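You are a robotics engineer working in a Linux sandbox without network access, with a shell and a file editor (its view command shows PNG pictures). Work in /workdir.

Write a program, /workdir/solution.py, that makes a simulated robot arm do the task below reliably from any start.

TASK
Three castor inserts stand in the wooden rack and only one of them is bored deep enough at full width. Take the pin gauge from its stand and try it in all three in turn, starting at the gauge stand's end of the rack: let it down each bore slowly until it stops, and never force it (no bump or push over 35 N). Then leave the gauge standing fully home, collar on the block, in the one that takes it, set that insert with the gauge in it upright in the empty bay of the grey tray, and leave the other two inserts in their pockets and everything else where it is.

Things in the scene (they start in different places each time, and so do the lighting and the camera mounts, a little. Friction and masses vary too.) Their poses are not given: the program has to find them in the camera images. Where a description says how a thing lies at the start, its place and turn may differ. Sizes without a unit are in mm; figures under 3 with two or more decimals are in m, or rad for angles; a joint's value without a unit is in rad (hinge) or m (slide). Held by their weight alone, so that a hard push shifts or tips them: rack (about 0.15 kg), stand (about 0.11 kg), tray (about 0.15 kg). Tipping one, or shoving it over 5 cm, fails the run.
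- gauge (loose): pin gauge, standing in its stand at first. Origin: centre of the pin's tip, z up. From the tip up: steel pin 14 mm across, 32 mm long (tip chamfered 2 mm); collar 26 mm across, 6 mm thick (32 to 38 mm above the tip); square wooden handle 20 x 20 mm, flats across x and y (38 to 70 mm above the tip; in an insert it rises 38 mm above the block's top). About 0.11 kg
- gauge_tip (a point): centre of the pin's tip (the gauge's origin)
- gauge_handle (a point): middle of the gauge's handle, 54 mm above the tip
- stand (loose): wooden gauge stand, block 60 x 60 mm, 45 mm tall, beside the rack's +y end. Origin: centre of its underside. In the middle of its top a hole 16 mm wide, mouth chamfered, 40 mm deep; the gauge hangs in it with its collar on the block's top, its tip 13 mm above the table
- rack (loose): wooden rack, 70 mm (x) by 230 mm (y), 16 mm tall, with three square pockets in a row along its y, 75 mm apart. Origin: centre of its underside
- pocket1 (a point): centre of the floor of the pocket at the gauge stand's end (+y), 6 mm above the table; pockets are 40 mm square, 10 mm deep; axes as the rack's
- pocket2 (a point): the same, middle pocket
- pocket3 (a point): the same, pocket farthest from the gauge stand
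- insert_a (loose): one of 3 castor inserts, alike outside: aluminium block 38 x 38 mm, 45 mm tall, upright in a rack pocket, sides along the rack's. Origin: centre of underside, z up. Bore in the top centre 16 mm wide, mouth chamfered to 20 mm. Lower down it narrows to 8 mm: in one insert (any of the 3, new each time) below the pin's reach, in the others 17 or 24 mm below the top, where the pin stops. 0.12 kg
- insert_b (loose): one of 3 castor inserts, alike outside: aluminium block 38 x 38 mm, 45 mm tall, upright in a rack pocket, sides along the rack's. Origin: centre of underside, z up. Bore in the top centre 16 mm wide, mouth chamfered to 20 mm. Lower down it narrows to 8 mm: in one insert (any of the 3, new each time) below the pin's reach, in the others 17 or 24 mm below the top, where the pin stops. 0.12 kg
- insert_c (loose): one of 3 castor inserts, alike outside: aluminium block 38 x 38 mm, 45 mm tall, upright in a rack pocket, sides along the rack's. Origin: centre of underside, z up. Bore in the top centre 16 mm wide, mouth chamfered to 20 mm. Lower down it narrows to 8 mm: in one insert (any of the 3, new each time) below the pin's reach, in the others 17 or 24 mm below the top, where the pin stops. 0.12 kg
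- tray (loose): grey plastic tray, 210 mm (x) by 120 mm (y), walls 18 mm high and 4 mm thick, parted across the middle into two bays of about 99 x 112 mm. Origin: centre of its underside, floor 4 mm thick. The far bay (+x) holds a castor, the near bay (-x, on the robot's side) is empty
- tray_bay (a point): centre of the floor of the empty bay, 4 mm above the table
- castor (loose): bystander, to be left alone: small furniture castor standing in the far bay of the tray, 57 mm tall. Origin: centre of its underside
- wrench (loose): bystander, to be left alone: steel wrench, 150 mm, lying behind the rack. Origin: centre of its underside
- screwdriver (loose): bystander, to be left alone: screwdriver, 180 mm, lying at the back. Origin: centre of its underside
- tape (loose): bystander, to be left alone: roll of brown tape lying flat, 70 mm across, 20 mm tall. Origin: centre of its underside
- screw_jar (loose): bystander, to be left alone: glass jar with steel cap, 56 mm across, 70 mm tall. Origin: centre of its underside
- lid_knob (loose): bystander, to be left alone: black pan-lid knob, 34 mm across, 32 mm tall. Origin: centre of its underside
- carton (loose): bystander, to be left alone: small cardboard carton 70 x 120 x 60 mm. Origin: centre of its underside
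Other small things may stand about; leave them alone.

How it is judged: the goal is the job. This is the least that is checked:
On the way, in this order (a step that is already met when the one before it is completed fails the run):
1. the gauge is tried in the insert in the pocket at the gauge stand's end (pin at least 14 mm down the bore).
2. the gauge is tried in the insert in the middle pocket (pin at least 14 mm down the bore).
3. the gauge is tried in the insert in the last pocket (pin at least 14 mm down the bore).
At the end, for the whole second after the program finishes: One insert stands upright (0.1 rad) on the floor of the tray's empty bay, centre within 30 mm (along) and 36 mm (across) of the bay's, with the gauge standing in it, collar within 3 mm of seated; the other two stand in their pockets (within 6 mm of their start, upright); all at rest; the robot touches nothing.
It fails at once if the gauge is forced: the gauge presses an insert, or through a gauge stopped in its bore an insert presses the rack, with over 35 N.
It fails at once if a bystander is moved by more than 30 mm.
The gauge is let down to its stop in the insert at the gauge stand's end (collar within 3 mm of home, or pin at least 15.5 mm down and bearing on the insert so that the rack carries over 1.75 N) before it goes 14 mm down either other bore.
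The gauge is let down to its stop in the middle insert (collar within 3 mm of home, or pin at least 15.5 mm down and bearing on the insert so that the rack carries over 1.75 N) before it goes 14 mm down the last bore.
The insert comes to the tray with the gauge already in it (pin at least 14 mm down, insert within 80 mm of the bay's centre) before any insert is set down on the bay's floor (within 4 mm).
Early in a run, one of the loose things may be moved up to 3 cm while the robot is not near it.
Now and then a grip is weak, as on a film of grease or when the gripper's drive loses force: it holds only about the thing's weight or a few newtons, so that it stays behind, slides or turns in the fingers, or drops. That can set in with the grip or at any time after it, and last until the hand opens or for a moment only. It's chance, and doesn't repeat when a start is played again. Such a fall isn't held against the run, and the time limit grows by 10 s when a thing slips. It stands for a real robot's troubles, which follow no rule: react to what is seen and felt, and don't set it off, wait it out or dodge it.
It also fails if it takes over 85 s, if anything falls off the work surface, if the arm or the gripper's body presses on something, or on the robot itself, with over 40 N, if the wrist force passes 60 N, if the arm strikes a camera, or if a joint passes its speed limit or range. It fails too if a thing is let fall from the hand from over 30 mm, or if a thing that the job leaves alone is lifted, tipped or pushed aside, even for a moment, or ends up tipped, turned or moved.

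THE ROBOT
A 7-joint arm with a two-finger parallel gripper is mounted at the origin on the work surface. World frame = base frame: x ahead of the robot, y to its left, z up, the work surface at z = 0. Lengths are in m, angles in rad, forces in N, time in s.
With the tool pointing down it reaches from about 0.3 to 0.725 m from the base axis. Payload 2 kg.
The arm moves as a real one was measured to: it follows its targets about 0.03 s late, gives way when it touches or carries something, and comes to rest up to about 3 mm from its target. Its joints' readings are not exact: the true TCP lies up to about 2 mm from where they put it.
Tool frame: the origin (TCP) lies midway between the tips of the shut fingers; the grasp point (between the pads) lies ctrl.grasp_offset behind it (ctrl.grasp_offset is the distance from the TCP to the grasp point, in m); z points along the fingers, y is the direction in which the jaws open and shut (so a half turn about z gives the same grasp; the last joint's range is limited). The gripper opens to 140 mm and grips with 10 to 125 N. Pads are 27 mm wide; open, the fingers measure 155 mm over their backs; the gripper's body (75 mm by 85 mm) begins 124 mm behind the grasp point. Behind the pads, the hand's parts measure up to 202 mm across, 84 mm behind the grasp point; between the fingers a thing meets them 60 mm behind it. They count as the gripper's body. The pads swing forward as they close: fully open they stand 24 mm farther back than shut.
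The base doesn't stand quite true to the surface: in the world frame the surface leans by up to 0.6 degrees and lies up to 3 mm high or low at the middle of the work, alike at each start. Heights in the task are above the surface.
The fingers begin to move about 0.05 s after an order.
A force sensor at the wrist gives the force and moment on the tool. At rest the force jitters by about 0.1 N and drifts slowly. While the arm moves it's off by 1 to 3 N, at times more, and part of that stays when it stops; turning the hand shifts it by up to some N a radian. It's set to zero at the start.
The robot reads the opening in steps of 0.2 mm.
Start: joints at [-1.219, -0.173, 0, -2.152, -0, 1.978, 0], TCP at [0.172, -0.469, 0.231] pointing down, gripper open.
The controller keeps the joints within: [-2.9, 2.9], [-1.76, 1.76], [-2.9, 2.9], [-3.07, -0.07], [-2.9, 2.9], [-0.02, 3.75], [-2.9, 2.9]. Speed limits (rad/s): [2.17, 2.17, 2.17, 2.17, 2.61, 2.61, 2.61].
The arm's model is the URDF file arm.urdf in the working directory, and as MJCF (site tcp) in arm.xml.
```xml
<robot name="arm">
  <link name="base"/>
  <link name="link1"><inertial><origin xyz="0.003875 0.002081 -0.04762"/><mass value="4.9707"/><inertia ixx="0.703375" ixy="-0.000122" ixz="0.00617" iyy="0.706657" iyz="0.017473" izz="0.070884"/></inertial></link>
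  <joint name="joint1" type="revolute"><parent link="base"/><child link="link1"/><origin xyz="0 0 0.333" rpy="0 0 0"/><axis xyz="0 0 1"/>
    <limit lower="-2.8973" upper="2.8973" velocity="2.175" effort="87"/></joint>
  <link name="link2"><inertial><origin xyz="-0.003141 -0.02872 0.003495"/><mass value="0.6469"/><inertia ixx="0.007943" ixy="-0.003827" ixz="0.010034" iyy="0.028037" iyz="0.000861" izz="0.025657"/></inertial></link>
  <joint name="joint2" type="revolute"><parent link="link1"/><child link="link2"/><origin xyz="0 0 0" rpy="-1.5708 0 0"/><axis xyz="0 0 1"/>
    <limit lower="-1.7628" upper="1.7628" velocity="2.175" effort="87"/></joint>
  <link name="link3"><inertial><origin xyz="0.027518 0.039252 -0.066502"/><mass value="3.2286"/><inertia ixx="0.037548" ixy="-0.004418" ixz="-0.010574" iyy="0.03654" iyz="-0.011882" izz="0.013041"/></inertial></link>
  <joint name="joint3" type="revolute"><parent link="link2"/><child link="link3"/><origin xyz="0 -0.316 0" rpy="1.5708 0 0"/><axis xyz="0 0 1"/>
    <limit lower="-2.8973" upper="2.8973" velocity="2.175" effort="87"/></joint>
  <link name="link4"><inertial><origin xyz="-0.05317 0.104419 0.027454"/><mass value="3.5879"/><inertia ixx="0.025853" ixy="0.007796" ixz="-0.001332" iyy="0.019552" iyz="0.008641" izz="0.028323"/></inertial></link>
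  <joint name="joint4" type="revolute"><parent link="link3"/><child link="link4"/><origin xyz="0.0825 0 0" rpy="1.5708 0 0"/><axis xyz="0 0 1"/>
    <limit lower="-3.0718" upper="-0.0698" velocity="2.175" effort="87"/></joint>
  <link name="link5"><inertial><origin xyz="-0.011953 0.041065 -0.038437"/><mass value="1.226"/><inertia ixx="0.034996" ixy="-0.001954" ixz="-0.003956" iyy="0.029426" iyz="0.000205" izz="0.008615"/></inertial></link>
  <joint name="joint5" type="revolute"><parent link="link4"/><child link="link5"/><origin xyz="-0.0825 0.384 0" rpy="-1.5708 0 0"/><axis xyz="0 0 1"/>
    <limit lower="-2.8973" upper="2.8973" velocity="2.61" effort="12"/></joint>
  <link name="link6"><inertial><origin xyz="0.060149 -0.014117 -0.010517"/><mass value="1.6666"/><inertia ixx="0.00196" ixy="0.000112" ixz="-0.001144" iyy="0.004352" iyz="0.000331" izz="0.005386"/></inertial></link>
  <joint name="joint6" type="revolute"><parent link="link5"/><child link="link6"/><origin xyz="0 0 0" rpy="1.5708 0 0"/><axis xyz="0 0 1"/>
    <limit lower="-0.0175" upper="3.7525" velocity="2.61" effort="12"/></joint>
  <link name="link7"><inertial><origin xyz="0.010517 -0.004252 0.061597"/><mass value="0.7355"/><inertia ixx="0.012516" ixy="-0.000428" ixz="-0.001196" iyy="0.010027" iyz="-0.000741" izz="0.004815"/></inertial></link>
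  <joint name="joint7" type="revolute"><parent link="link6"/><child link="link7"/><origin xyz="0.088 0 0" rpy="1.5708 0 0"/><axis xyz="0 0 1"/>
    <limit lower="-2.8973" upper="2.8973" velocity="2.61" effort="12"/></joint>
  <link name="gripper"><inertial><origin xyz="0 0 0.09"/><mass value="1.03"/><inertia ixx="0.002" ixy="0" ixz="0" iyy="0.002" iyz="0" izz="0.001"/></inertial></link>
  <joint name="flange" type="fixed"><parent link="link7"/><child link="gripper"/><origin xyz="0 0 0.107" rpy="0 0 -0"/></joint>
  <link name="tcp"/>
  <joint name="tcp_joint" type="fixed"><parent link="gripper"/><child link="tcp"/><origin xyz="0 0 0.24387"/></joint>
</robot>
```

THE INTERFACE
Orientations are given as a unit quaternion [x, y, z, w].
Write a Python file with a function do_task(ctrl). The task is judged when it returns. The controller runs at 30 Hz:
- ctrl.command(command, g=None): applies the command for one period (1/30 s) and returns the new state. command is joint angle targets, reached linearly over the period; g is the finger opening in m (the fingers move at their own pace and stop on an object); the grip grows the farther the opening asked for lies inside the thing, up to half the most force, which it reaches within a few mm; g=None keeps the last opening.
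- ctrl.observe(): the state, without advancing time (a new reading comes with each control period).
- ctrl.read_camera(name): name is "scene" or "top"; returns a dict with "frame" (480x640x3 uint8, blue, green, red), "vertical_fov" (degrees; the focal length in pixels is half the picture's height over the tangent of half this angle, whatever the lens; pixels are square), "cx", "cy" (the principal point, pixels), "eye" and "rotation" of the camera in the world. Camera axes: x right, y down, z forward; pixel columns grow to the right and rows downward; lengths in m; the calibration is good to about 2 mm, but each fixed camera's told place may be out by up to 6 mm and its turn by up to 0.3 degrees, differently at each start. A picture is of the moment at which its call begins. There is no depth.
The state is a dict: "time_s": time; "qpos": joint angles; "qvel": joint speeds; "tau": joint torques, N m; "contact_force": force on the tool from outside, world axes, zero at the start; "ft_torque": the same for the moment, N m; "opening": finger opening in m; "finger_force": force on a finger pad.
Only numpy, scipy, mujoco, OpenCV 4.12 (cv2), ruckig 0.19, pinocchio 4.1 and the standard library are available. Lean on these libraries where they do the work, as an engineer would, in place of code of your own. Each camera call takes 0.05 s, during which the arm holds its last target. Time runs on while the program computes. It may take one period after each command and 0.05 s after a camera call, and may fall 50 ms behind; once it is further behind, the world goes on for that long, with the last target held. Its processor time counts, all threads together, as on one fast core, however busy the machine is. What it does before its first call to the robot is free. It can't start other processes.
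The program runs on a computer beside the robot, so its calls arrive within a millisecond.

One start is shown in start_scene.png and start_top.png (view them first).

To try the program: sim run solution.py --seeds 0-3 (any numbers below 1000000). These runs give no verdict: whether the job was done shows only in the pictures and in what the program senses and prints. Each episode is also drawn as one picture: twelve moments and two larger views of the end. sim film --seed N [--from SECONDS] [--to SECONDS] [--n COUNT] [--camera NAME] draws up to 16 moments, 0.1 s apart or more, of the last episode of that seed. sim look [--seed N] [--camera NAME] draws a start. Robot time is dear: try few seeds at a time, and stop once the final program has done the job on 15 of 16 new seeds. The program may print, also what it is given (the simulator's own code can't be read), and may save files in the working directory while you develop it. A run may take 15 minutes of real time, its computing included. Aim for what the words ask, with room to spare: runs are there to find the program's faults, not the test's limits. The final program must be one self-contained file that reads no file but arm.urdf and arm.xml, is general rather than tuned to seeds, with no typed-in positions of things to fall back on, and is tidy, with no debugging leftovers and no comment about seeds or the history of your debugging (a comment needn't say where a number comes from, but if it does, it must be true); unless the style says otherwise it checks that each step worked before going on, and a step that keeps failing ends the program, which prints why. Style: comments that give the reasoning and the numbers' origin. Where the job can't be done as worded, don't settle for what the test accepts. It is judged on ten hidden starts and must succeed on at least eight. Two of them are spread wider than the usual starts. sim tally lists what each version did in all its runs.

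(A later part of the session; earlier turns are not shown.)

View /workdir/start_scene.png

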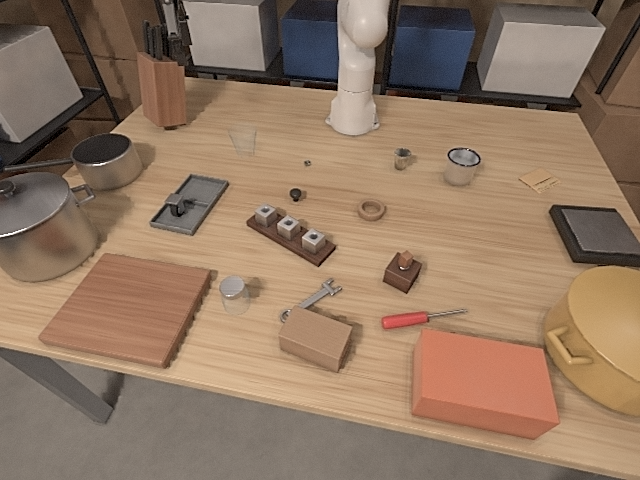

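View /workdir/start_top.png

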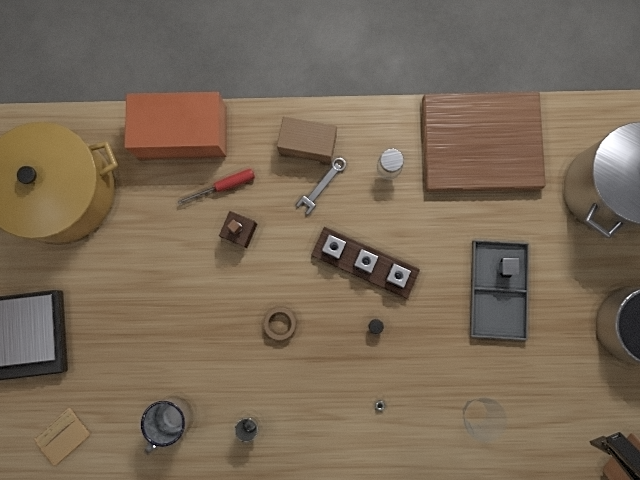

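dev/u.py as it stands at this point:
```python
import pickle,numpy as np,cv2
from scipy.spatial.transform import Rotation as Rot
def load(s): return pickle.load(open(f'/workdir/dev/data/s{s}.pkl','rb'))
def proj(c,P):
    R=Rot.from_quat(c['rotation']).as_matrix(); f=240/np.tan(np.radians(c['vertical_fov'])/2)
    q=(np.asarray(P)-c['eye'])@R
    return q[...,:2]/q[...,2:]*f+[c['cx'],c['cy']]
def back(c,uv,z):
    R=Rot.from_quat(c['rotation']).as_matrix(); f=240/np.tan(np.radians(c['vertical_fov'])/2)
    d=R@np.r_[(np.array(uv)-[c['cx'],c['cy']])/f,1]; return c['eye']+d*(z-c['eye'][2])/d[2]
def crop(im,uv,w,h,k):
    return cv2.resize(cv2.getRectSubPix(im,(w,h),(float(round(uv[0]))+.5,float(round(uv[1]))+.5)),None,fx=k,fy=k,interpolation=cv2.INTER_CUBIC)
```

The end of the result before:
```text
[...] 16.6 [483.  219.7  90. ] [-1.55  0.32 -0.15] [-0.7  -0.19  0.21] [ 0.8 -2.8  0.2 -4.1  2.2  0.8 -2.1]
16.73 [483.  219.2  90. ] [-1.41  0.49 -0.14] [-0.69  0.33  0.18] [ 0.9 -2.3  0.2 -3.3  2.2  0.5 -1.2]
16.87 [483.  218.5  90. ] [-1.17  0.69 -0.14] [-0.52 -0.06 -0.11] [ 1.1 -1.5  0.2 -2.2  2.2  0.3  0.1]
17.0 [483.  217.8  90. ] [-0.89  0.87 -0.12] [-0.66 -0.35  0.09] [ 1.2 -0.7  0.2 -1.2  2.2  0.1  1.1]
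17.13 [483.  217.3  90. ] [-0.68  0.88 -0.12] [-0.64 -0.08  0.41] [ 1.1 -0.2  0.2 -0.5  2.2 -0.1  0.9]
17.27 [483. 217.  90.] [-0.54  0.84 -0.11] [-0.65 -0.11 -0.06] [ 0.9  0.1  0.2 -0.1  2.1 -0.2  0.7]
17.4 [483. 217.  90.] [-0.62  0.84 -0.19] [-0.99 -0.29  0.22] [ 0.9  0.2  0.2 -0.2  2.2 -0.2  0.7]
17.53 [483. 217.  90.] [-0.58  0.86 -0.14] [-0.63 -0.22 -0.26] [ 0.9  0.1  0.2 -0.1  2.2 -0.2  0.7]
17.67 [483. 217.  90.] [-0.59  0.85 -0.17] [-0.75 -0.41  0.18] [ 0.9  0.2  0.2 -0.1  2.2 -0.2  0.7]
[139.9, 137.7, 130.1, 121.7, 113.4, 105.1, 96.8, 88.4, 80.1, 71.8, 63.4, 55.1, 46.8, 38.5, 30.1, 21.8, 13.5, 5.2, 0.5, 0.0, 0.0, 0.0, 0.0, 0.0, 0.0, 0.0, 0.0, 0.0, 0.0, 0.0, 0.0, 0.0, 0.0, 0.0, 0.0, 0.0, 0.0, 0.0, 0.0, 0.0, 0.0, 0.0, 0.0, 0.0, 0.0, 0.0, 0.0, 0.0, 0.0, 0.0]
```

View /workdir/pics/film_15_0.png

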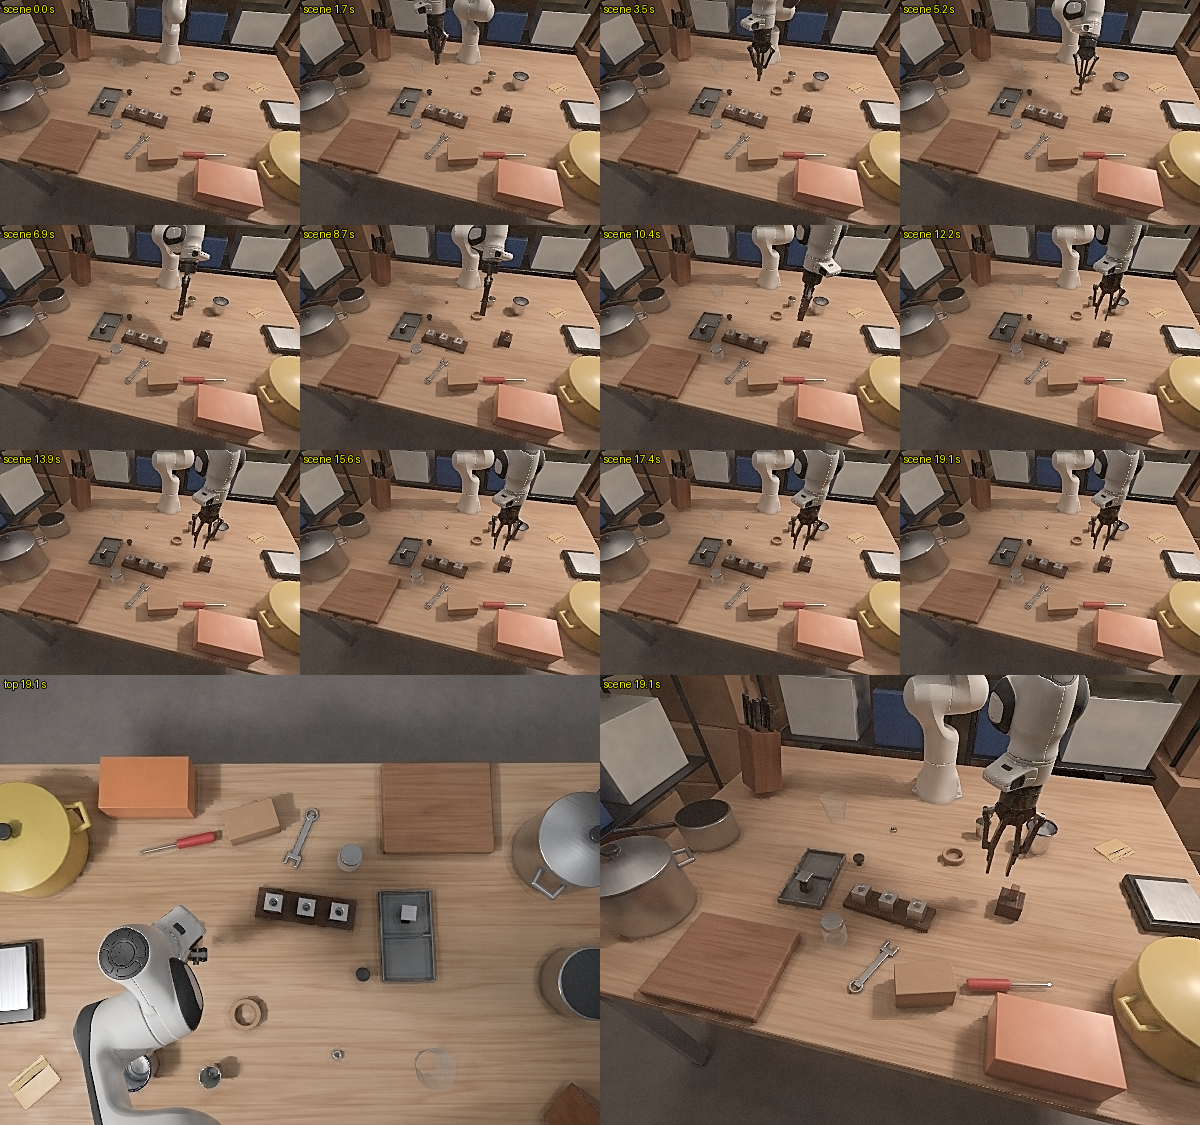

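```bash
cd /workdir; cat > dev/vis.py <<'E'
import itertools
import cv2
import numpy as np
from scipy.spatial.transform import Rotation

cv2.setNumThreads(1)
MM = 1e-3
RACK_FLOOR=6*MM; INSERT_TOP=51*MM; STAND_TOP=45*MM; PITCH=75*MM

def rot_z(yaw):
    c, s = np.cos(yaw), np.sin(yaw)
    return np.array([[c, -s, 0], [s, c, 0], [0, 0, 1]])


class View:
    """One picture with its pinhole model. `shift` (pixels) corrects the told calibration."""

    def __init__(self, shot, shift=(0, 0)):
        self.image = shot["frame"].astype(np.float32)
        self.eye = np.array(shot["eye"])
        self.rot = Rotation.from_quat(shot["rotation"]).as_matrix()
        self.focal = len(self.image) / 2 / np.tan(np.radians(shot["vertical_fov"]) / 2)
        self.centre = np.array([shot["cx"], shot["cy"]]) + shift

    def project(self, points):
        local = (points - self.eye) @ self.rot
        return self.focal * local[..., :2] / local[..., 2:] + self.centre

    def sample(self, pixels):
        return cv2.remap(self.image, pixels.astype(np.float32), None, cv2.INTER_LINEAR, borderMode=cv2.BORDER_REPLICATE)

    def plan(self, z):
        return self.sample(self.project(np.dstack([PLAN_X, PLAN_Y, np.full_like(PLAN_X, z)])))

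CELL = 2.5 * MM
PLAN_X, PLAN_Y = np.meshgrid(np.arange(0.18, 0.84, CELL), np.arange(-0.58, 0.58, CELL), indexing="ij")

def match(plan, pattern, reach, yaws, allowed=None):
    best = (-1, None)
    n = int(reach / CELL)
    u, v = np.meshgrid(*[np.arange(-n, n + 1) * CELL] * 2, indexing="ij")
    padded = cv2.copyMakeBorder(plan, n, n, n, n, cv2.BORDER_REPLICATE)
    for yaw in yaws:
        c, s = np.cos(yaw), np.sin(yaw)
        t = pattern(c * u + s * v, c * v - s * u).astype(np.float32)
        inside = np.isfinite(t)
        t = np.where(inside, t - t[inside].mean(), 0)
        score = cv2.matchTemplate(padded, t / np.abs(t).sum() * 2, cv2.TM_CCORR)
        if allowed is not None:
            score[~allowed] = -1
        i = np.unravel_index(score.argmax(), score.shape)
        if score[i] > best[0]:
            best = (score[i], np.array([PLAN_X[i], PLAN_Y[i], yaw]))
    return best

def rack_pattern(x, y):
    y_in = (y + PITCH / 2) % PITCH - PITCH / 2
    top = (np.maximum(abs(x), abs(y_in)) < 19 * MM) & (np.hypot(x, y_in) > 8 * MM)
    return np.where((abs(x) < 33 * MM) & (abs(y) < 110 * MM), top, np.nan)

def stand_pattern(x, y):
    r = np.maximum(abs(x), abs(y))
    return np.where(r < 42 * MM, r > 30 * MM, np.nan)

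def tray_pattern(x, y):
    r = np.maximum(abs(x) - 105 * MM, abs(y) - 60 * MM)
    return np.where(r < 14 * MM, r < 0, np.nan)
E
cd dev; cat > t1.py <<'E'
from u import *; from vis import *; import time
ims=[]
for s in range(14):
    d=load(s); v=View(d['top'][0]); t=time.process_time()
    p=v.plan(.051); b,g,r=np.log(p+8).transpose(2,0,1)
    a=match(b,rack_pattern,.118,np.radians(np.arange(-60,61,5)))
    p=v.plan(.035); b,g,r=np.log(p+8).transpose(2,0,1)
    st=match(g,stand_pattern,.06,np.radians(np.arange(0,90,15)),PLAN_Y>a[1][1]+.08)
    st2=match(g,stand_pattern,.06,np.radians(np.arange(0,90,15)),(PLAN_Y>a[1][1]+.08)&(np.hypot(PLAN_X-st[1][0],PLAN_Y-st[1][1])>.05))
    p=v.plan(.012); b,g,r=np.log(p+8).transpose(2,0,1)
    tr=match(np.clip(b-r,-.35,-.1),tray_pattern,.142,np.radians(np.arange(-45,46,5)))
    print(s,*[(round(float(x[0]),2),np.round(x[1],3).tolist()) for x in(a,st,st2,tr)],round(time.process_time()-t,2))
    if s in (4,8,11): ims.append(np.hstack([p,np.dstack([np.clip((b-r+.8)*255,0,255)]*3)]))
cv2.imwrite('m.png',np.vstack(ims))
E
python t1.py
```

View /workdir/dev/m.png

```text
0 (1.17, [0.595, -0.033, -0.175]) (0.57, [0.378, 0.577, 0.262]) (0.56, [0.528, 0.237, 0.785]) (0.2, [0.533, -0.265, 0.0]) 0.31
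1 (0.96, [0.583, -0.075, 0.175]) (0.46, [0.593, 0.165, 0.0]) (0.34, [0.22, 0.177, 1.309]) (0.21, [0.53, -0.418, 0.087]) 0.3
2 (0.95, [0.665, -0.08, -0.175]) (0.5, [0.37, 0.577, 0.262]) (0.45, [0.59, 0.202, 0.785]) (0.2, [0.538, -0.43, 0.087]) 0.33
3 (0.93, [0.65, -0.045, -0.262]) (0.44, [0.638, 0.19, 0.785]) (0.42, [0.798, 0.367, 0.0]) (0.2, [0.523, -0.358, 0.087]) 0.33
4 (0.93, [0.43, -0.115, -0.524]) (0.4, [0.568, 0.12, 1.047]) (0.32, [0.23, 0.18, 0.262]) (0.21, [0.458, -0.353, -0.087]) 0.29
5 (1.02, [0.685, 0.05, 0.262]) (0.57, [0.468, 0.217, 0.262]) (0.46, [0.413, 0.577, 0.262]) (0.18, [0.465, -0.278, 0.0]) 0.29
6 (0.82, [0.603, -0.053, 0.087]) (0.38, [0.228, 0.177, 0.785]) (0.35, [0.368, 0.577, 0.262]) (0.2, [0.44, -0.225, -0.087]) 0.27
7 (1.02, [0.535, 0.135, 0.436]) (0.55, [0.353, 0.3, 0.262]) (0.36, [0.683, 0.22, 1.309]) (0.22, [0.458, -0.18, -0.087]) 0.28
8 (1.2, [0.503, -0.053, 0.0]) (0.5, [0.47, 0.167, 1.047]) (0.38, [0.225, 0.177, 0.785]) (0.21, [0.56, -0.338, 0.175]) 0.27
9 (1.02, [0.565, 0.075, 0.175]) (0.64, [0.428, 0.322, 1.309]) (0.5, [0.38, 0.577, 0.262]) (0.22, [0.585, -0.325, -0.087]) 0.29
10 (0.86, [0.545, 0.082, 0.087]) (0.38, [0.373, 0.577, 0.262]) (0.36, [0.448, 0.332, 0.0]) (0.21, [0.438, -0.418, 0.0]) 0.3
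11 (0.85, [0.605, 0.005, 0.087]) (0.64, [0.478, 0.252, 0.0]) (0.3, [0.575, 0.097, 0.262]) (0.22, [0.468, -0.323, -0.175]) 0.55
12 (1.0, [0.595, -0.008, -0.087]) (0.38, [0.593, 0.1, 1.047]) (0.33, [0.52, 0.252, 0.262]) (0.19, [0.485, -0.238, -0.087]) 0.28
13 (0.9, [0.54, 0.107, 0.0]) (0.42, [0.46, 0.335, 0.524]) (0.32, [0.375, 0.577, 0.262]) (0.21, [0.515, -0.41, 0.175]) 0.32
[ WARN:0@5.109] global loadsave.cpp:1063 imwrite_ Unsupported depth image for selected encoder is fallbacked to CV_8U.
```

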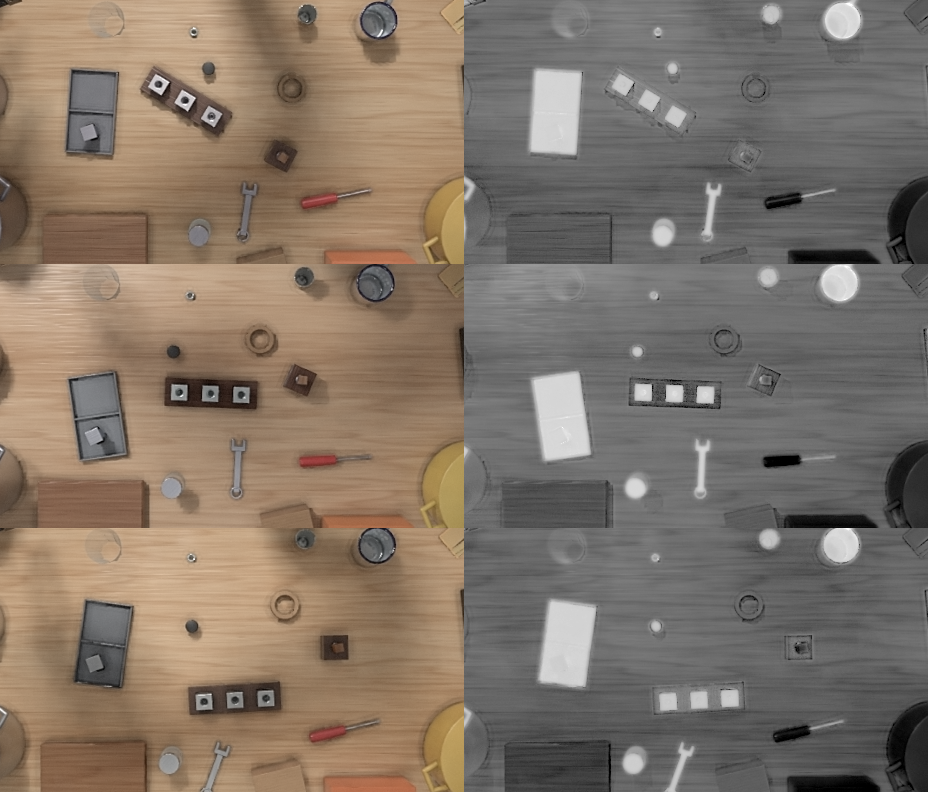

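```bash
cd /workdir/dev; python - <<'E'
s=open('vis.py').read()
s=s[:s.index('def match(')]+'''
def match(cues, reach, yaws, allowed):
    n = int(reach / CELL)
    u, v = np.meshgrid(*[np.arange(-n, n + 1) * CELL] * 2, indexing="ij")
    best_score, best_pose = -np.inf, None
    for yaw in np.radians(yaws):
        x, y = np.cos(yaw) * u + np.sin(yaw) * v, np.cos(yaw) * v - np.sin(yaw) * u
        score = np.where(allowed, np.inf, -np.inf)
        for plan, regions in cues:
            high, low = regions(x, y)
            kernel = high / high.sum() - low / low.sum()
            score = np.minimum(score, cv2.filter2D(plan, -1, kernel.astype(np.float32)))
        cell = np.unravel_index(score.argmax(), score.shape)
        if score[cell] > best_score:
            best_score, best_pose = score[cell], np.array([PLAN_X[cell], PLAN_Y[cell], yaw])
    return best_pose, best_score

def rect(x, y, half_x, half_y):
    return (abs(x) < half_x * MM) & (abs(y) < half_y * MM)

def logs(v,z): return cv2.split(np.log(v.plan(z)+8))

def spot_rack(top, allowed=True):
    blue, _, red = logs(top, INSERT_TOP)
    def block(y0):
        return lambda x, y: (rect(x, y - y0, 19, 19) & (np.hypot(x, y-y0) > 8 * MM), rect(x, y - y0, 33, 36) & ~rect(x, y - y0, 20, 20))
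    return match([(blue + (blue-red), block(y0)) for y0 in (-PITCH, 0, PITCH)], .118, range(-60, 61, 6), allowed)

def spot_stand(top, allowed):
    red = logs(top, .03)[2]
    def side(sx, sy):
        def regions(x, y):
            out, along = sx * x + sy * y, sy * x + sx * y
            return rect(out - 42 * MM, along, 7, 28), rect(out - 23 * MM, along, 6, 28)
        return regions
    b,g,r = logs(top, .083)
    cues = [(red, side(*s)) for s in ((1, 0), (-1, 0), (0, 1), (0, -1))]
    cues.append((r+(r-b), lambda x, y: (np.hypot(x, y) < 9 * MM, (np.hypot(x, y) < 22 * MM)&(np.hypot(x, y) > 14 * MM))))
    return match(cues, .058, range(0, 90, 15), allowed)

def spot_tray(top, allowed=True):
    b,g,r = logs(top, .012)
    grey=np.clip(b-r,-.35,-.1)
    return match([(grey, lambda x,y:(rect(x,y,105,60), rect(x,y,119,74)&~rect(x,y,105,60)))], .142, range(-60, 61, 4), allowed)

CORNERS = np.array(list(itertools.product((-1, 1), repeat=3)))
EDGES = np.array([(i, j) for i in range(8) for j in range(i) if abs(CORNERS[i] - CORNERS[j]).sum() == 2])
TOP_EDGES = EDGES[(CORNERS[EDGES][:, :, 2] > 0).all(1)]

def box(centre, rot, size, edges=EDGES):
    return np.asarray(centre, float), rot, np.array(size) * MM / 2, edges

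def edge_ends(boxes):
    return np.concatenate([(c + CORNERS * h @ r.T)[e] for c, r, h, e in boxes])

def hidden(points, eye, boxes):
    blocked = np.zeros(points.shape[:-1], bool)
    for c, r, h, _ in boxes:
        start, ray = (points - c) @ r, (eye - points) @ r + 1e-12
        t = np.stack([(s * (h - 0.2 * MM) - start) / ray for s in (-1, 1)])
        blocked |= np.maximum(t.min(0).max(-1), 0) < t.max(0).min(-1)
    return blocked

def fit_edges(views, model, guess, span, rounds=3, draw=None):
    pose, span = np.array(guess, float), np.array(span, float)
    grid = np.array(list(itertools.product(np.linspace(-1, 1, 9), repeat=len(pose))))
    along = np.linspace(.1, .9, 12)[:, None]
    across = np.arange(-12, 12.01, .25)
    for _ in range(rounds):
        boxes = model(pose)
        ends = edge_ends(boxes)
        nudged = [edge_ends(model(pose + d)) for d in np.diag(span)]
        score, total = np.zeros(len(grid)), 0
        for view in views:
            seen = ~hidden(ends[:, :1] + along * (ends[:, 1:] - ends[:, :1]), view.eye, boxes)
            pixels = view.project(ends)
            moves = np.stack([view.project(n) - pixels for n in nudged], -1)
            for (a, b), ok, move in zip(pixels, seen, moves):
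                length = np.linalg.norm(b - a)
                if length * ok.mean() < 3:
                    continue
                normal = np.array([a[1] - b[1], b[0] - a[0]]) / length
                for part in np.array_split(along[ok], 2):
                    if not len(part): continue
                    strip = view.sample((a + part * (b - a))[:, None] + across[:, None] * normal)
                    profile = np.log(strip.mean(0) + 20)
                    step = np.linalg.norm(profile[6:] - profile[:-6], axis=1)
                    t = part.mean()
                    offset = grid @ (normal @ ((1 - t) * move[0] + t * move[1]))
                    weight = length * len(part) / len(along)
                    score += weight * np.interp(offset, across[3:-3], np.sqrt(step))
                    total += weight
        pose += grid[score.argmax()] * span
        span /= 2.5
    return pose, score.max() / total

def insert_model(p):
    return [box([p[0], p[1], INSERT_TOP - 22.5 * MM], rot_z(p[2]), (38, 38, 45), TOP_EDGES)]
def rack_model(p):
    return [insert_model([*(p[:2] + rot_z(p[2])[:2, 1] * y), p[2]])[0] for y in (PITCH, 0, -PITCH)]
def stand_model(p):
    return [box([p[0], p[1], STAND_TOP / 2], rot_z(p[2]), (60, 60, 45))]
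def handle_model(p):
    return [box([p[0], p[1], STAND_TOP + 22*MM], rot_z(p[2]), (20, 20, 32),TOP_EDGES)]
def draw(view,boxes,w=50,h=50,k=6,im=None):
    e=edge_ends(boxes); c=np.round(view.project(e.reshape(-1,3).mean(0))).astype(int)
    im=cv2.resize(view.image[c[1]-h//2:c[1]+h//2,c[0]-w//2:c[0]+w//2].clip(0,255).astype(np.uint8),None,fx=k,fy=k,interpolation=cv2.INTER_CUBIC)
    P=e[:,:1]+np.linspace(0,1,9)[:,None]*(e[:,1:]-e[:,:1]); P=P[~hidden(P,view.eye,boxes)]
    for u in view.project(P): cv2.circle(im,tuple(np.round((u-c+[w//2+.5,h//2+.5])*k-.5).astype(int).tolist()),1,(0,255,0),-1)
    return im
'''
open('vis.py','w').write(s)
E
cat > t1.py <<'E'
from u import *; from vis import *; import time
ims=[]
for s in range(14):
    d=load(s); v=View(d['top'][0]); w=View(d['scene'][0]);t=time.process_time()
    a=spot_rack(v); a2=spot_rack(v,np.hypot(PLAN_X-a[0][0],PLAN_Y-a[0][1])>.03)
    al=PLAN_Y>a[0][1]+.08
    st=spot_stand(v,al); st2=spot_stand(v,al&(np.hypot(PLAN_X-st[0][0],PLAN_Y-st[0][1])>.05))
    tr=spot_tray(v); tr2=spot_tray(v,np.hypot(PLAN_X-tr[0][0],PLAN_Y-tr[0][1])>.1)
    print(s,np.round([x[1] for x in(a,a2,st,st2,tr,tr2)],2),round(time.process_time()-t,2));t=time.process_time()
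    r,q=fit_edges([v],rack_model,a[0],[.005,.005,.08],4)
    ins=[fit_edges([v],insert_model,[*b[0][:2],r[2]],[.002,.002,.05]) for b in rack_model(r)]
    sp,sq=fit_edges([v],stand_model,st[0],[.006,.006,.3],4)
    hp,hq=max((fit_edges([v],handle_model,[*sp[:2],y],[.002,.002,.3]) for y in (-.52,0,.52)),key=lambda x:x[1])
    print('    ',np.round([q,sq,hq],2),np.round(1e3*(hp-sp)[:2],1),np.round(1e3*(sp-st[0])[:2],1),np.round([1e3*(i[0][:2]-b[0][:2]) for i,b in zip(ins,rack_model(r))],1).tolist(),round(time.process_time()-t,2))
    ims.append(np.hstack([draw(v,stand_model(sp)+handle_model(hp),48,48,5),draw(v,[insert_model(i[0])[0] for i in ins],100,48,5)]))
cv2.imwrite('m.png',np.vstack([np.hstack(ims[i:i+2]) for i in range(0,14,2)]))
E
python t1.py
```

View /workdir/dev/m.png

```text
0 [1.3  0.24 0.47 0.38 0.21 0.14] 9.41
     [1.25 0.38 0.59] [-1.1 -3.1] [5.9 3.6] [[0.0, 0.0], [0.0, 0.0], [0.0, 0.0]] 0.04
1 [1.11 0.22 0.41 0.28 0.21 0.15] 9.43
     [1.27 0.59 0.91] [-1.   0.6] [0.1 3.7] [[-0.5, 0.0], [0.0, 0.0], [0.0, 0.5]] 0.04
2 [1.11 0.3  0.5  0.37 0.21 0.16] 10.85
     [1.14 0.38 0.44] [-1.2 -1.1] [6.7 8. ] [[0.0, 0.0], [0.0, 0.0], [0.0, -0.5]] 0.04
3 [1.14 0.44 0.44 0.31 0.2  0.16] 11.11
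     [1.17 0.33 0.42] [-0.5  3.1] [-4.6  6.6] [[0.0, 0.0], [0.0, 0.0], [0.0, 0.0]] 0.04
4 [1.16 0.2  0.44 0.33 0.22 0.16] 9.75
     [1.25 0.61 0.77] [-0.2  0.2] [-0.6 -3.6] [[-0.5, -0.5], [0.0, 0.0], [0.2, 0.5]] 0.1
5 [1.23 0.21 0.53 0.42 0.18 0.12] 12.14
     [1.2  0.41 0.54] [-1.6 -3.1] [-2.5  0.8] [[0.5, -0.5], [0.0, 0.0], [-0.1, 0.3]] 0.04
6 [1.05 0.21 0.37 0.36 0.21 0.15] 11.35
     [1.11 0.26 0.71] [0.3 1.2] [-3.7 -8.3] [[0.0, 0.0], [0.0, 0.0], [0.0, 0.0]] 0.04
7 [1.33 0.25 0.45 0.39 0.22 0.08] 9.7
     [1.24 0.93 0.79] [1.4 0.3] [-0.6  3.6] [[0.0, 0.0], [0.0, 0.0], [0.0, 0.0]] 0.04
8 [1.53 0.31 0.5  0.4  0.21 0.16] 9.26
     [1.28 0.75 0.85] [0.3 0.2] [ 0.  -1.1] [[0.2, 0.2], [0.0, 0.0], [0.2, -0.3]] 0.04
9 [1.23 0.28 0.51 0.4  0.22 0.14] 9.84
     [1.22 0.39 0.39] [-2.6 -3.1] [5.8 6.3] [[0.0, 0.0], [0.0, 0.0], [0.0, 0.0]] 0.04
10 [1.04 0.22 0.39 0.3  0.21 0.15] 9.48
     [1.14 0.3  0.65] [1. 2.] [-8.2 -3.9] [[0.0, -0.5], [0.0, 0.0], [0.0, 0.5]] 0.04
11 [0.99 0.2  0.56 0.37 0.22 0.14] 9.11
     [1.14 0.85 0.72] [ 0.3 -0.7] [0.2 1.7] [[0.0, 0.0], [0.0, 0.0], [0.0, 0.0]] 0.1
12 [1.23 0.27 0.3  0.28 0.19 0.17] 12.14
     [1.17 0.6  0.77] [ 0.  -1.1] [-0.8 -4.3] [[0.0, 0.0], [0.0, 0.0], [0.0, 0.5]] 0.08
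13 [1.09 0.22 0.32 0.23 0.21 0.16] 9.45
     [1.15 0.33 0.73] [ 2.8 -0.3] [4.2 3.8] [[0.0, 0.0], [0.0, 0.0], [0.2, -0.2]] 0.09
```

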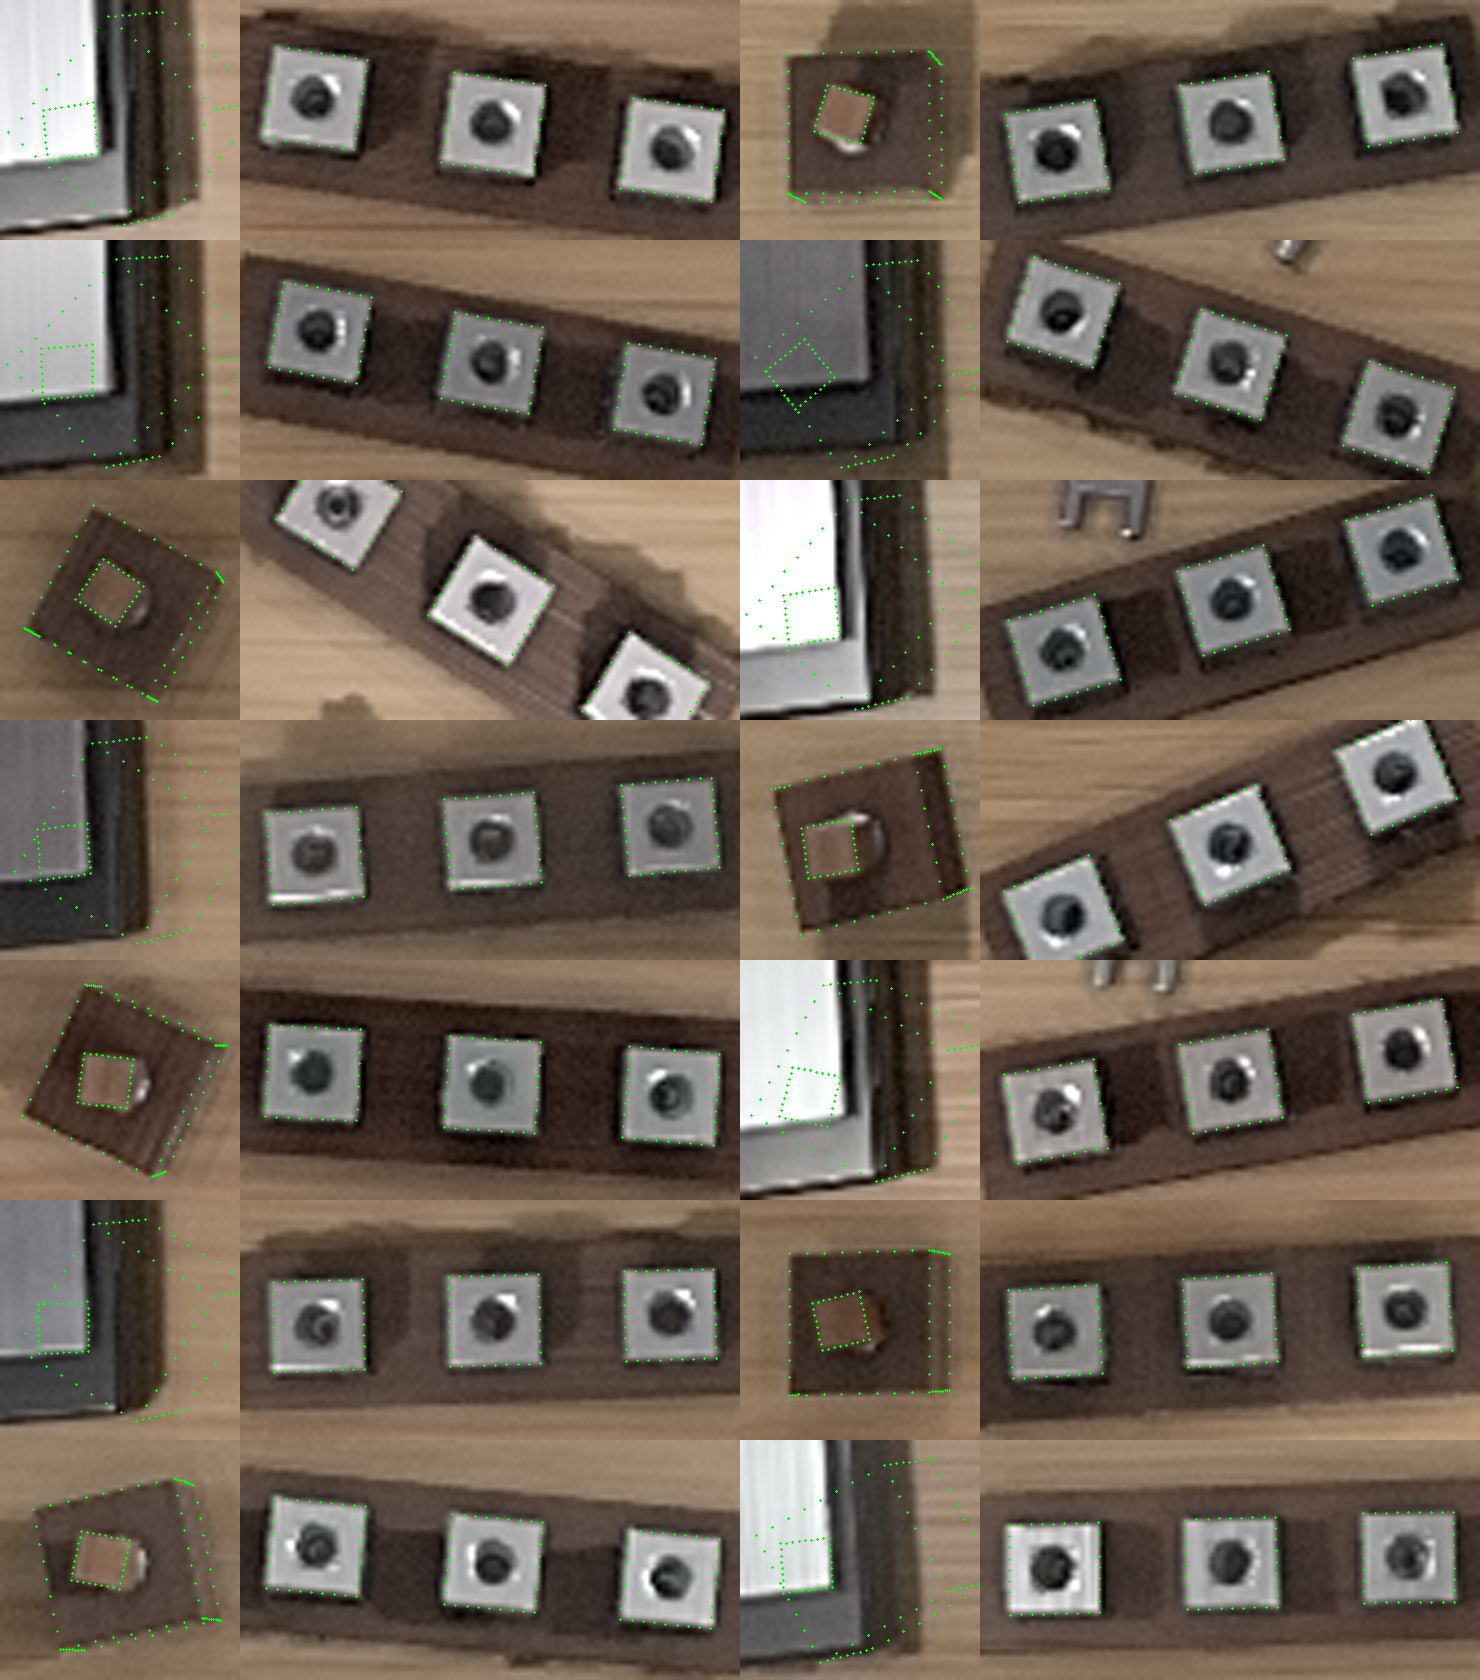

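```bash
cd /workdir/dev; python - <<'E'
s=open('vis.py').read()
s=s.replace("cv2.filter2D(plan, -1, kernel.astype(np.float32))","cv2.matchTemplate(np.pad(plan,n,'edge'), kernel.astype(np.float32),cv2.TM_CCORR)")
s=s.replace("""    cues.append((r+(r-b), lambda""","""    allowed = allowed & (cv2.blur(r-b,(5,5))>.3)
    cues.append((r, lambda""")
s=s.replace("CELL = 2.5","CELL = 3")
open('vis.py','w').write(s)
E
sed -i 's/^    print(s,np/    b,g,rr=logs(v,.083);i=np.hypot(PLAN_X-st[0][0],PLAN_Y-st[0][1])<.007;print(np.round(st[0],2),np.round(st2[0],2),(rr-b)[i].mean(),(rr-g)[i].mean(),np.median(rr-b),np.median(rr-g))\n&/' t1.py; python t1.py
```

View /workdir/dev/m.png

```text
[0.52 0.27 1.31] [0.36 0.1  0.26] 0.3873263 0.2280978 0.37215614 0.18151808
0 [1.27 0.24 0.37 0.31 0.21 0.08] 1.5
     [1.25 0.83 0.89] [-0.9  0.3] [3.4 1.8] [[0.0, 0.0], [0.0, 0.0], [0.0, 0.0]] 0.07
[0.59 0.16 0.26] [0.39 0.08 1.31] 0.4473173 0.25935283 0.39223862 0.16296291
1 [1.16 0.24 0.4  0.25 0.21 0.12] 1.34
     [1.27 0.59 0.91] [-1.1  0.2] [1.5 5.4] [[-0.5, 0.0], [0.0, 0.0], [0.0, 0.5]] 0.1
[0.36 0.15 1.05] [0.59 0.23 0.26] 0.43609327 0.19744977 0.39911318 0.17750144
2 [1.1  0.24 0.34 0.31 0.21 0.09] 1.36
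     [1.13 0.54 0.45] [ 0.  -1.5] [4.3 2.7] [[0.0, 0.5], [0.0, 0.5], [0.0, 0.0]] 0.09
[0.39 0.15 1.05] [0.65 0.21 0.  ] 0.36876017 0.15673274 0.36353207 0.1527996
3 [1.17 0.22 0.3  0.28 0.2  0.11] 1.02
     [1.17 0.46 0.41] [-0.  -2.3] [-3.7  2.9] [[0.0, 0.0], [0.0, 0.0], [0.0, 0.0]] 0.07
[0.57 0.12 1.05] [0.4  0.14 0.  ] 0.43121365 0.23970143 0.38673043 0.1730969
4 [1.18 0.2  0.44 0.23 0.21 0.1 ] 1.12
     [1.25 0.62 0.76] [-0.5  0. ] [0. 0.] [[-0.5, -0.5], [0.0, 0.0], [0.2, 0.5]] 0.07
[0.46 0.25 0.79] [0.8  0.52 1.05] 0.3491725 0.20568977 0.33195472 0.14221907
5 [1.2  0.2  0.36 0.12 0.18 0.08] 0.99
     [1.2  0.93 0.73] [0.6 0.9] [-0.3  1.8] [[0.2, -0.9], [0.0, 0.0], [0.0, 0.0]] 0.05
[0.5  0.23 0.26] [0.44 0.07 0.26] 0.43561485 0.22074063 0.3639648 0.16641355
6 [1.09 0.21 0.36 0.21 0.21 0.11] 0.86
     [1.11 0.66 0.82] [-1.1  0. ] [-2.1 -0.9] [[0.0, -0.5], [0.0, 0.0], [0.0, 0.0]] 0.04
[0.35 0.31 0.52] [0.67 0.24 1.05] 0.41122946 0.2365333 0.3890226 0.16865087
7 [1.33 0.22 0.43 0.11 0.23 0.08] 1.1
     [1.24 0.93 0.79] [1.7 0.1] [-1.8  3.6] [[-0.4, -0.2], [0.0, 0.0], [0.0, 0.0]] 0.08
[0.47 0.17 1.05] [0.38 0.07 0.26] 0.41021764 0.23086937 0.36908197 0.17563057
8 [1.4  0.35 0.5  0.21 0.21 0.12] 1.23
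     [1.28 0.75 0.85] [0.2 0.2] [-0.9 -0.5] [[0.0, 0.0], [0.0, 0.0], [0.0, -0.5]] 0.07
[0.42 0.35 1.05] [0.75 0.47 0.52] 0.31962332 0.18226823 0.39149642 0.18513703
9 [1.22 0.29 0.24 0.1  0.22 0.08] 0.88
     [1.22 0.44 0.55] [-1.2 -2.6] [ 5.7 -3.3] [[0.0, 0.0], [0.0, 0.0], [0.0, 0.0]] 0.04
[0.45 0.35 1.31] [0.81 0.52 1.05] 0.42150983 0.23810273 0.3915465 0.16982341
10 [0.96 0.23 0.23 0.11 0.21 0.1 ] 0.87
     [1.14 0.67 0.87] [-0.1  0. ] [-5.6  4.5] [[-0.3, -0.7], [0.0, 0.0], [0.0, 0.5]] 0.04
[0.48 0.25 0.  ] [0.38 0.13 0.52] 0.5471671 0.29633117 0.40920234 0.18200374
11 [0.95 0.23 0.48 0.17 0.22 0.11] 0.79
     [1.14 0.85 0.72] [ 0.3 -0.7] [0.7 3.8] [[0.0, 0.0], [0.0, 0.0], [0.0, 0.0]] 0.04
[0.52 0.25 0.  ] [0.38 0.19 0.79] 0.39551616 0.22494148 0.35450006 0.15799236
12 [1.26 0.29 0.3  0.18 0.19 0.11] 0.84
     [1.17 0.6  0.77] [-0.2 -1.1] [ 0.3 -3.3] [[0.0, 0.0], [0.0, 0.0], [0.0, 0.5]] 0.04
[0.46 0.36 0.79] [0.21 0.38 0.52] 0.30239666 0.17953062 0.37637997 0.16684437
13 [1.07 0.25 0.15 0.14 0.21 0.09] 0.86
     [1.15 0.59 0.83] [-1.  0.] [1.1 5.6] [[0.0, 0.0], [0.0, 0.0], [0.2, -0.2]] 0.05
```

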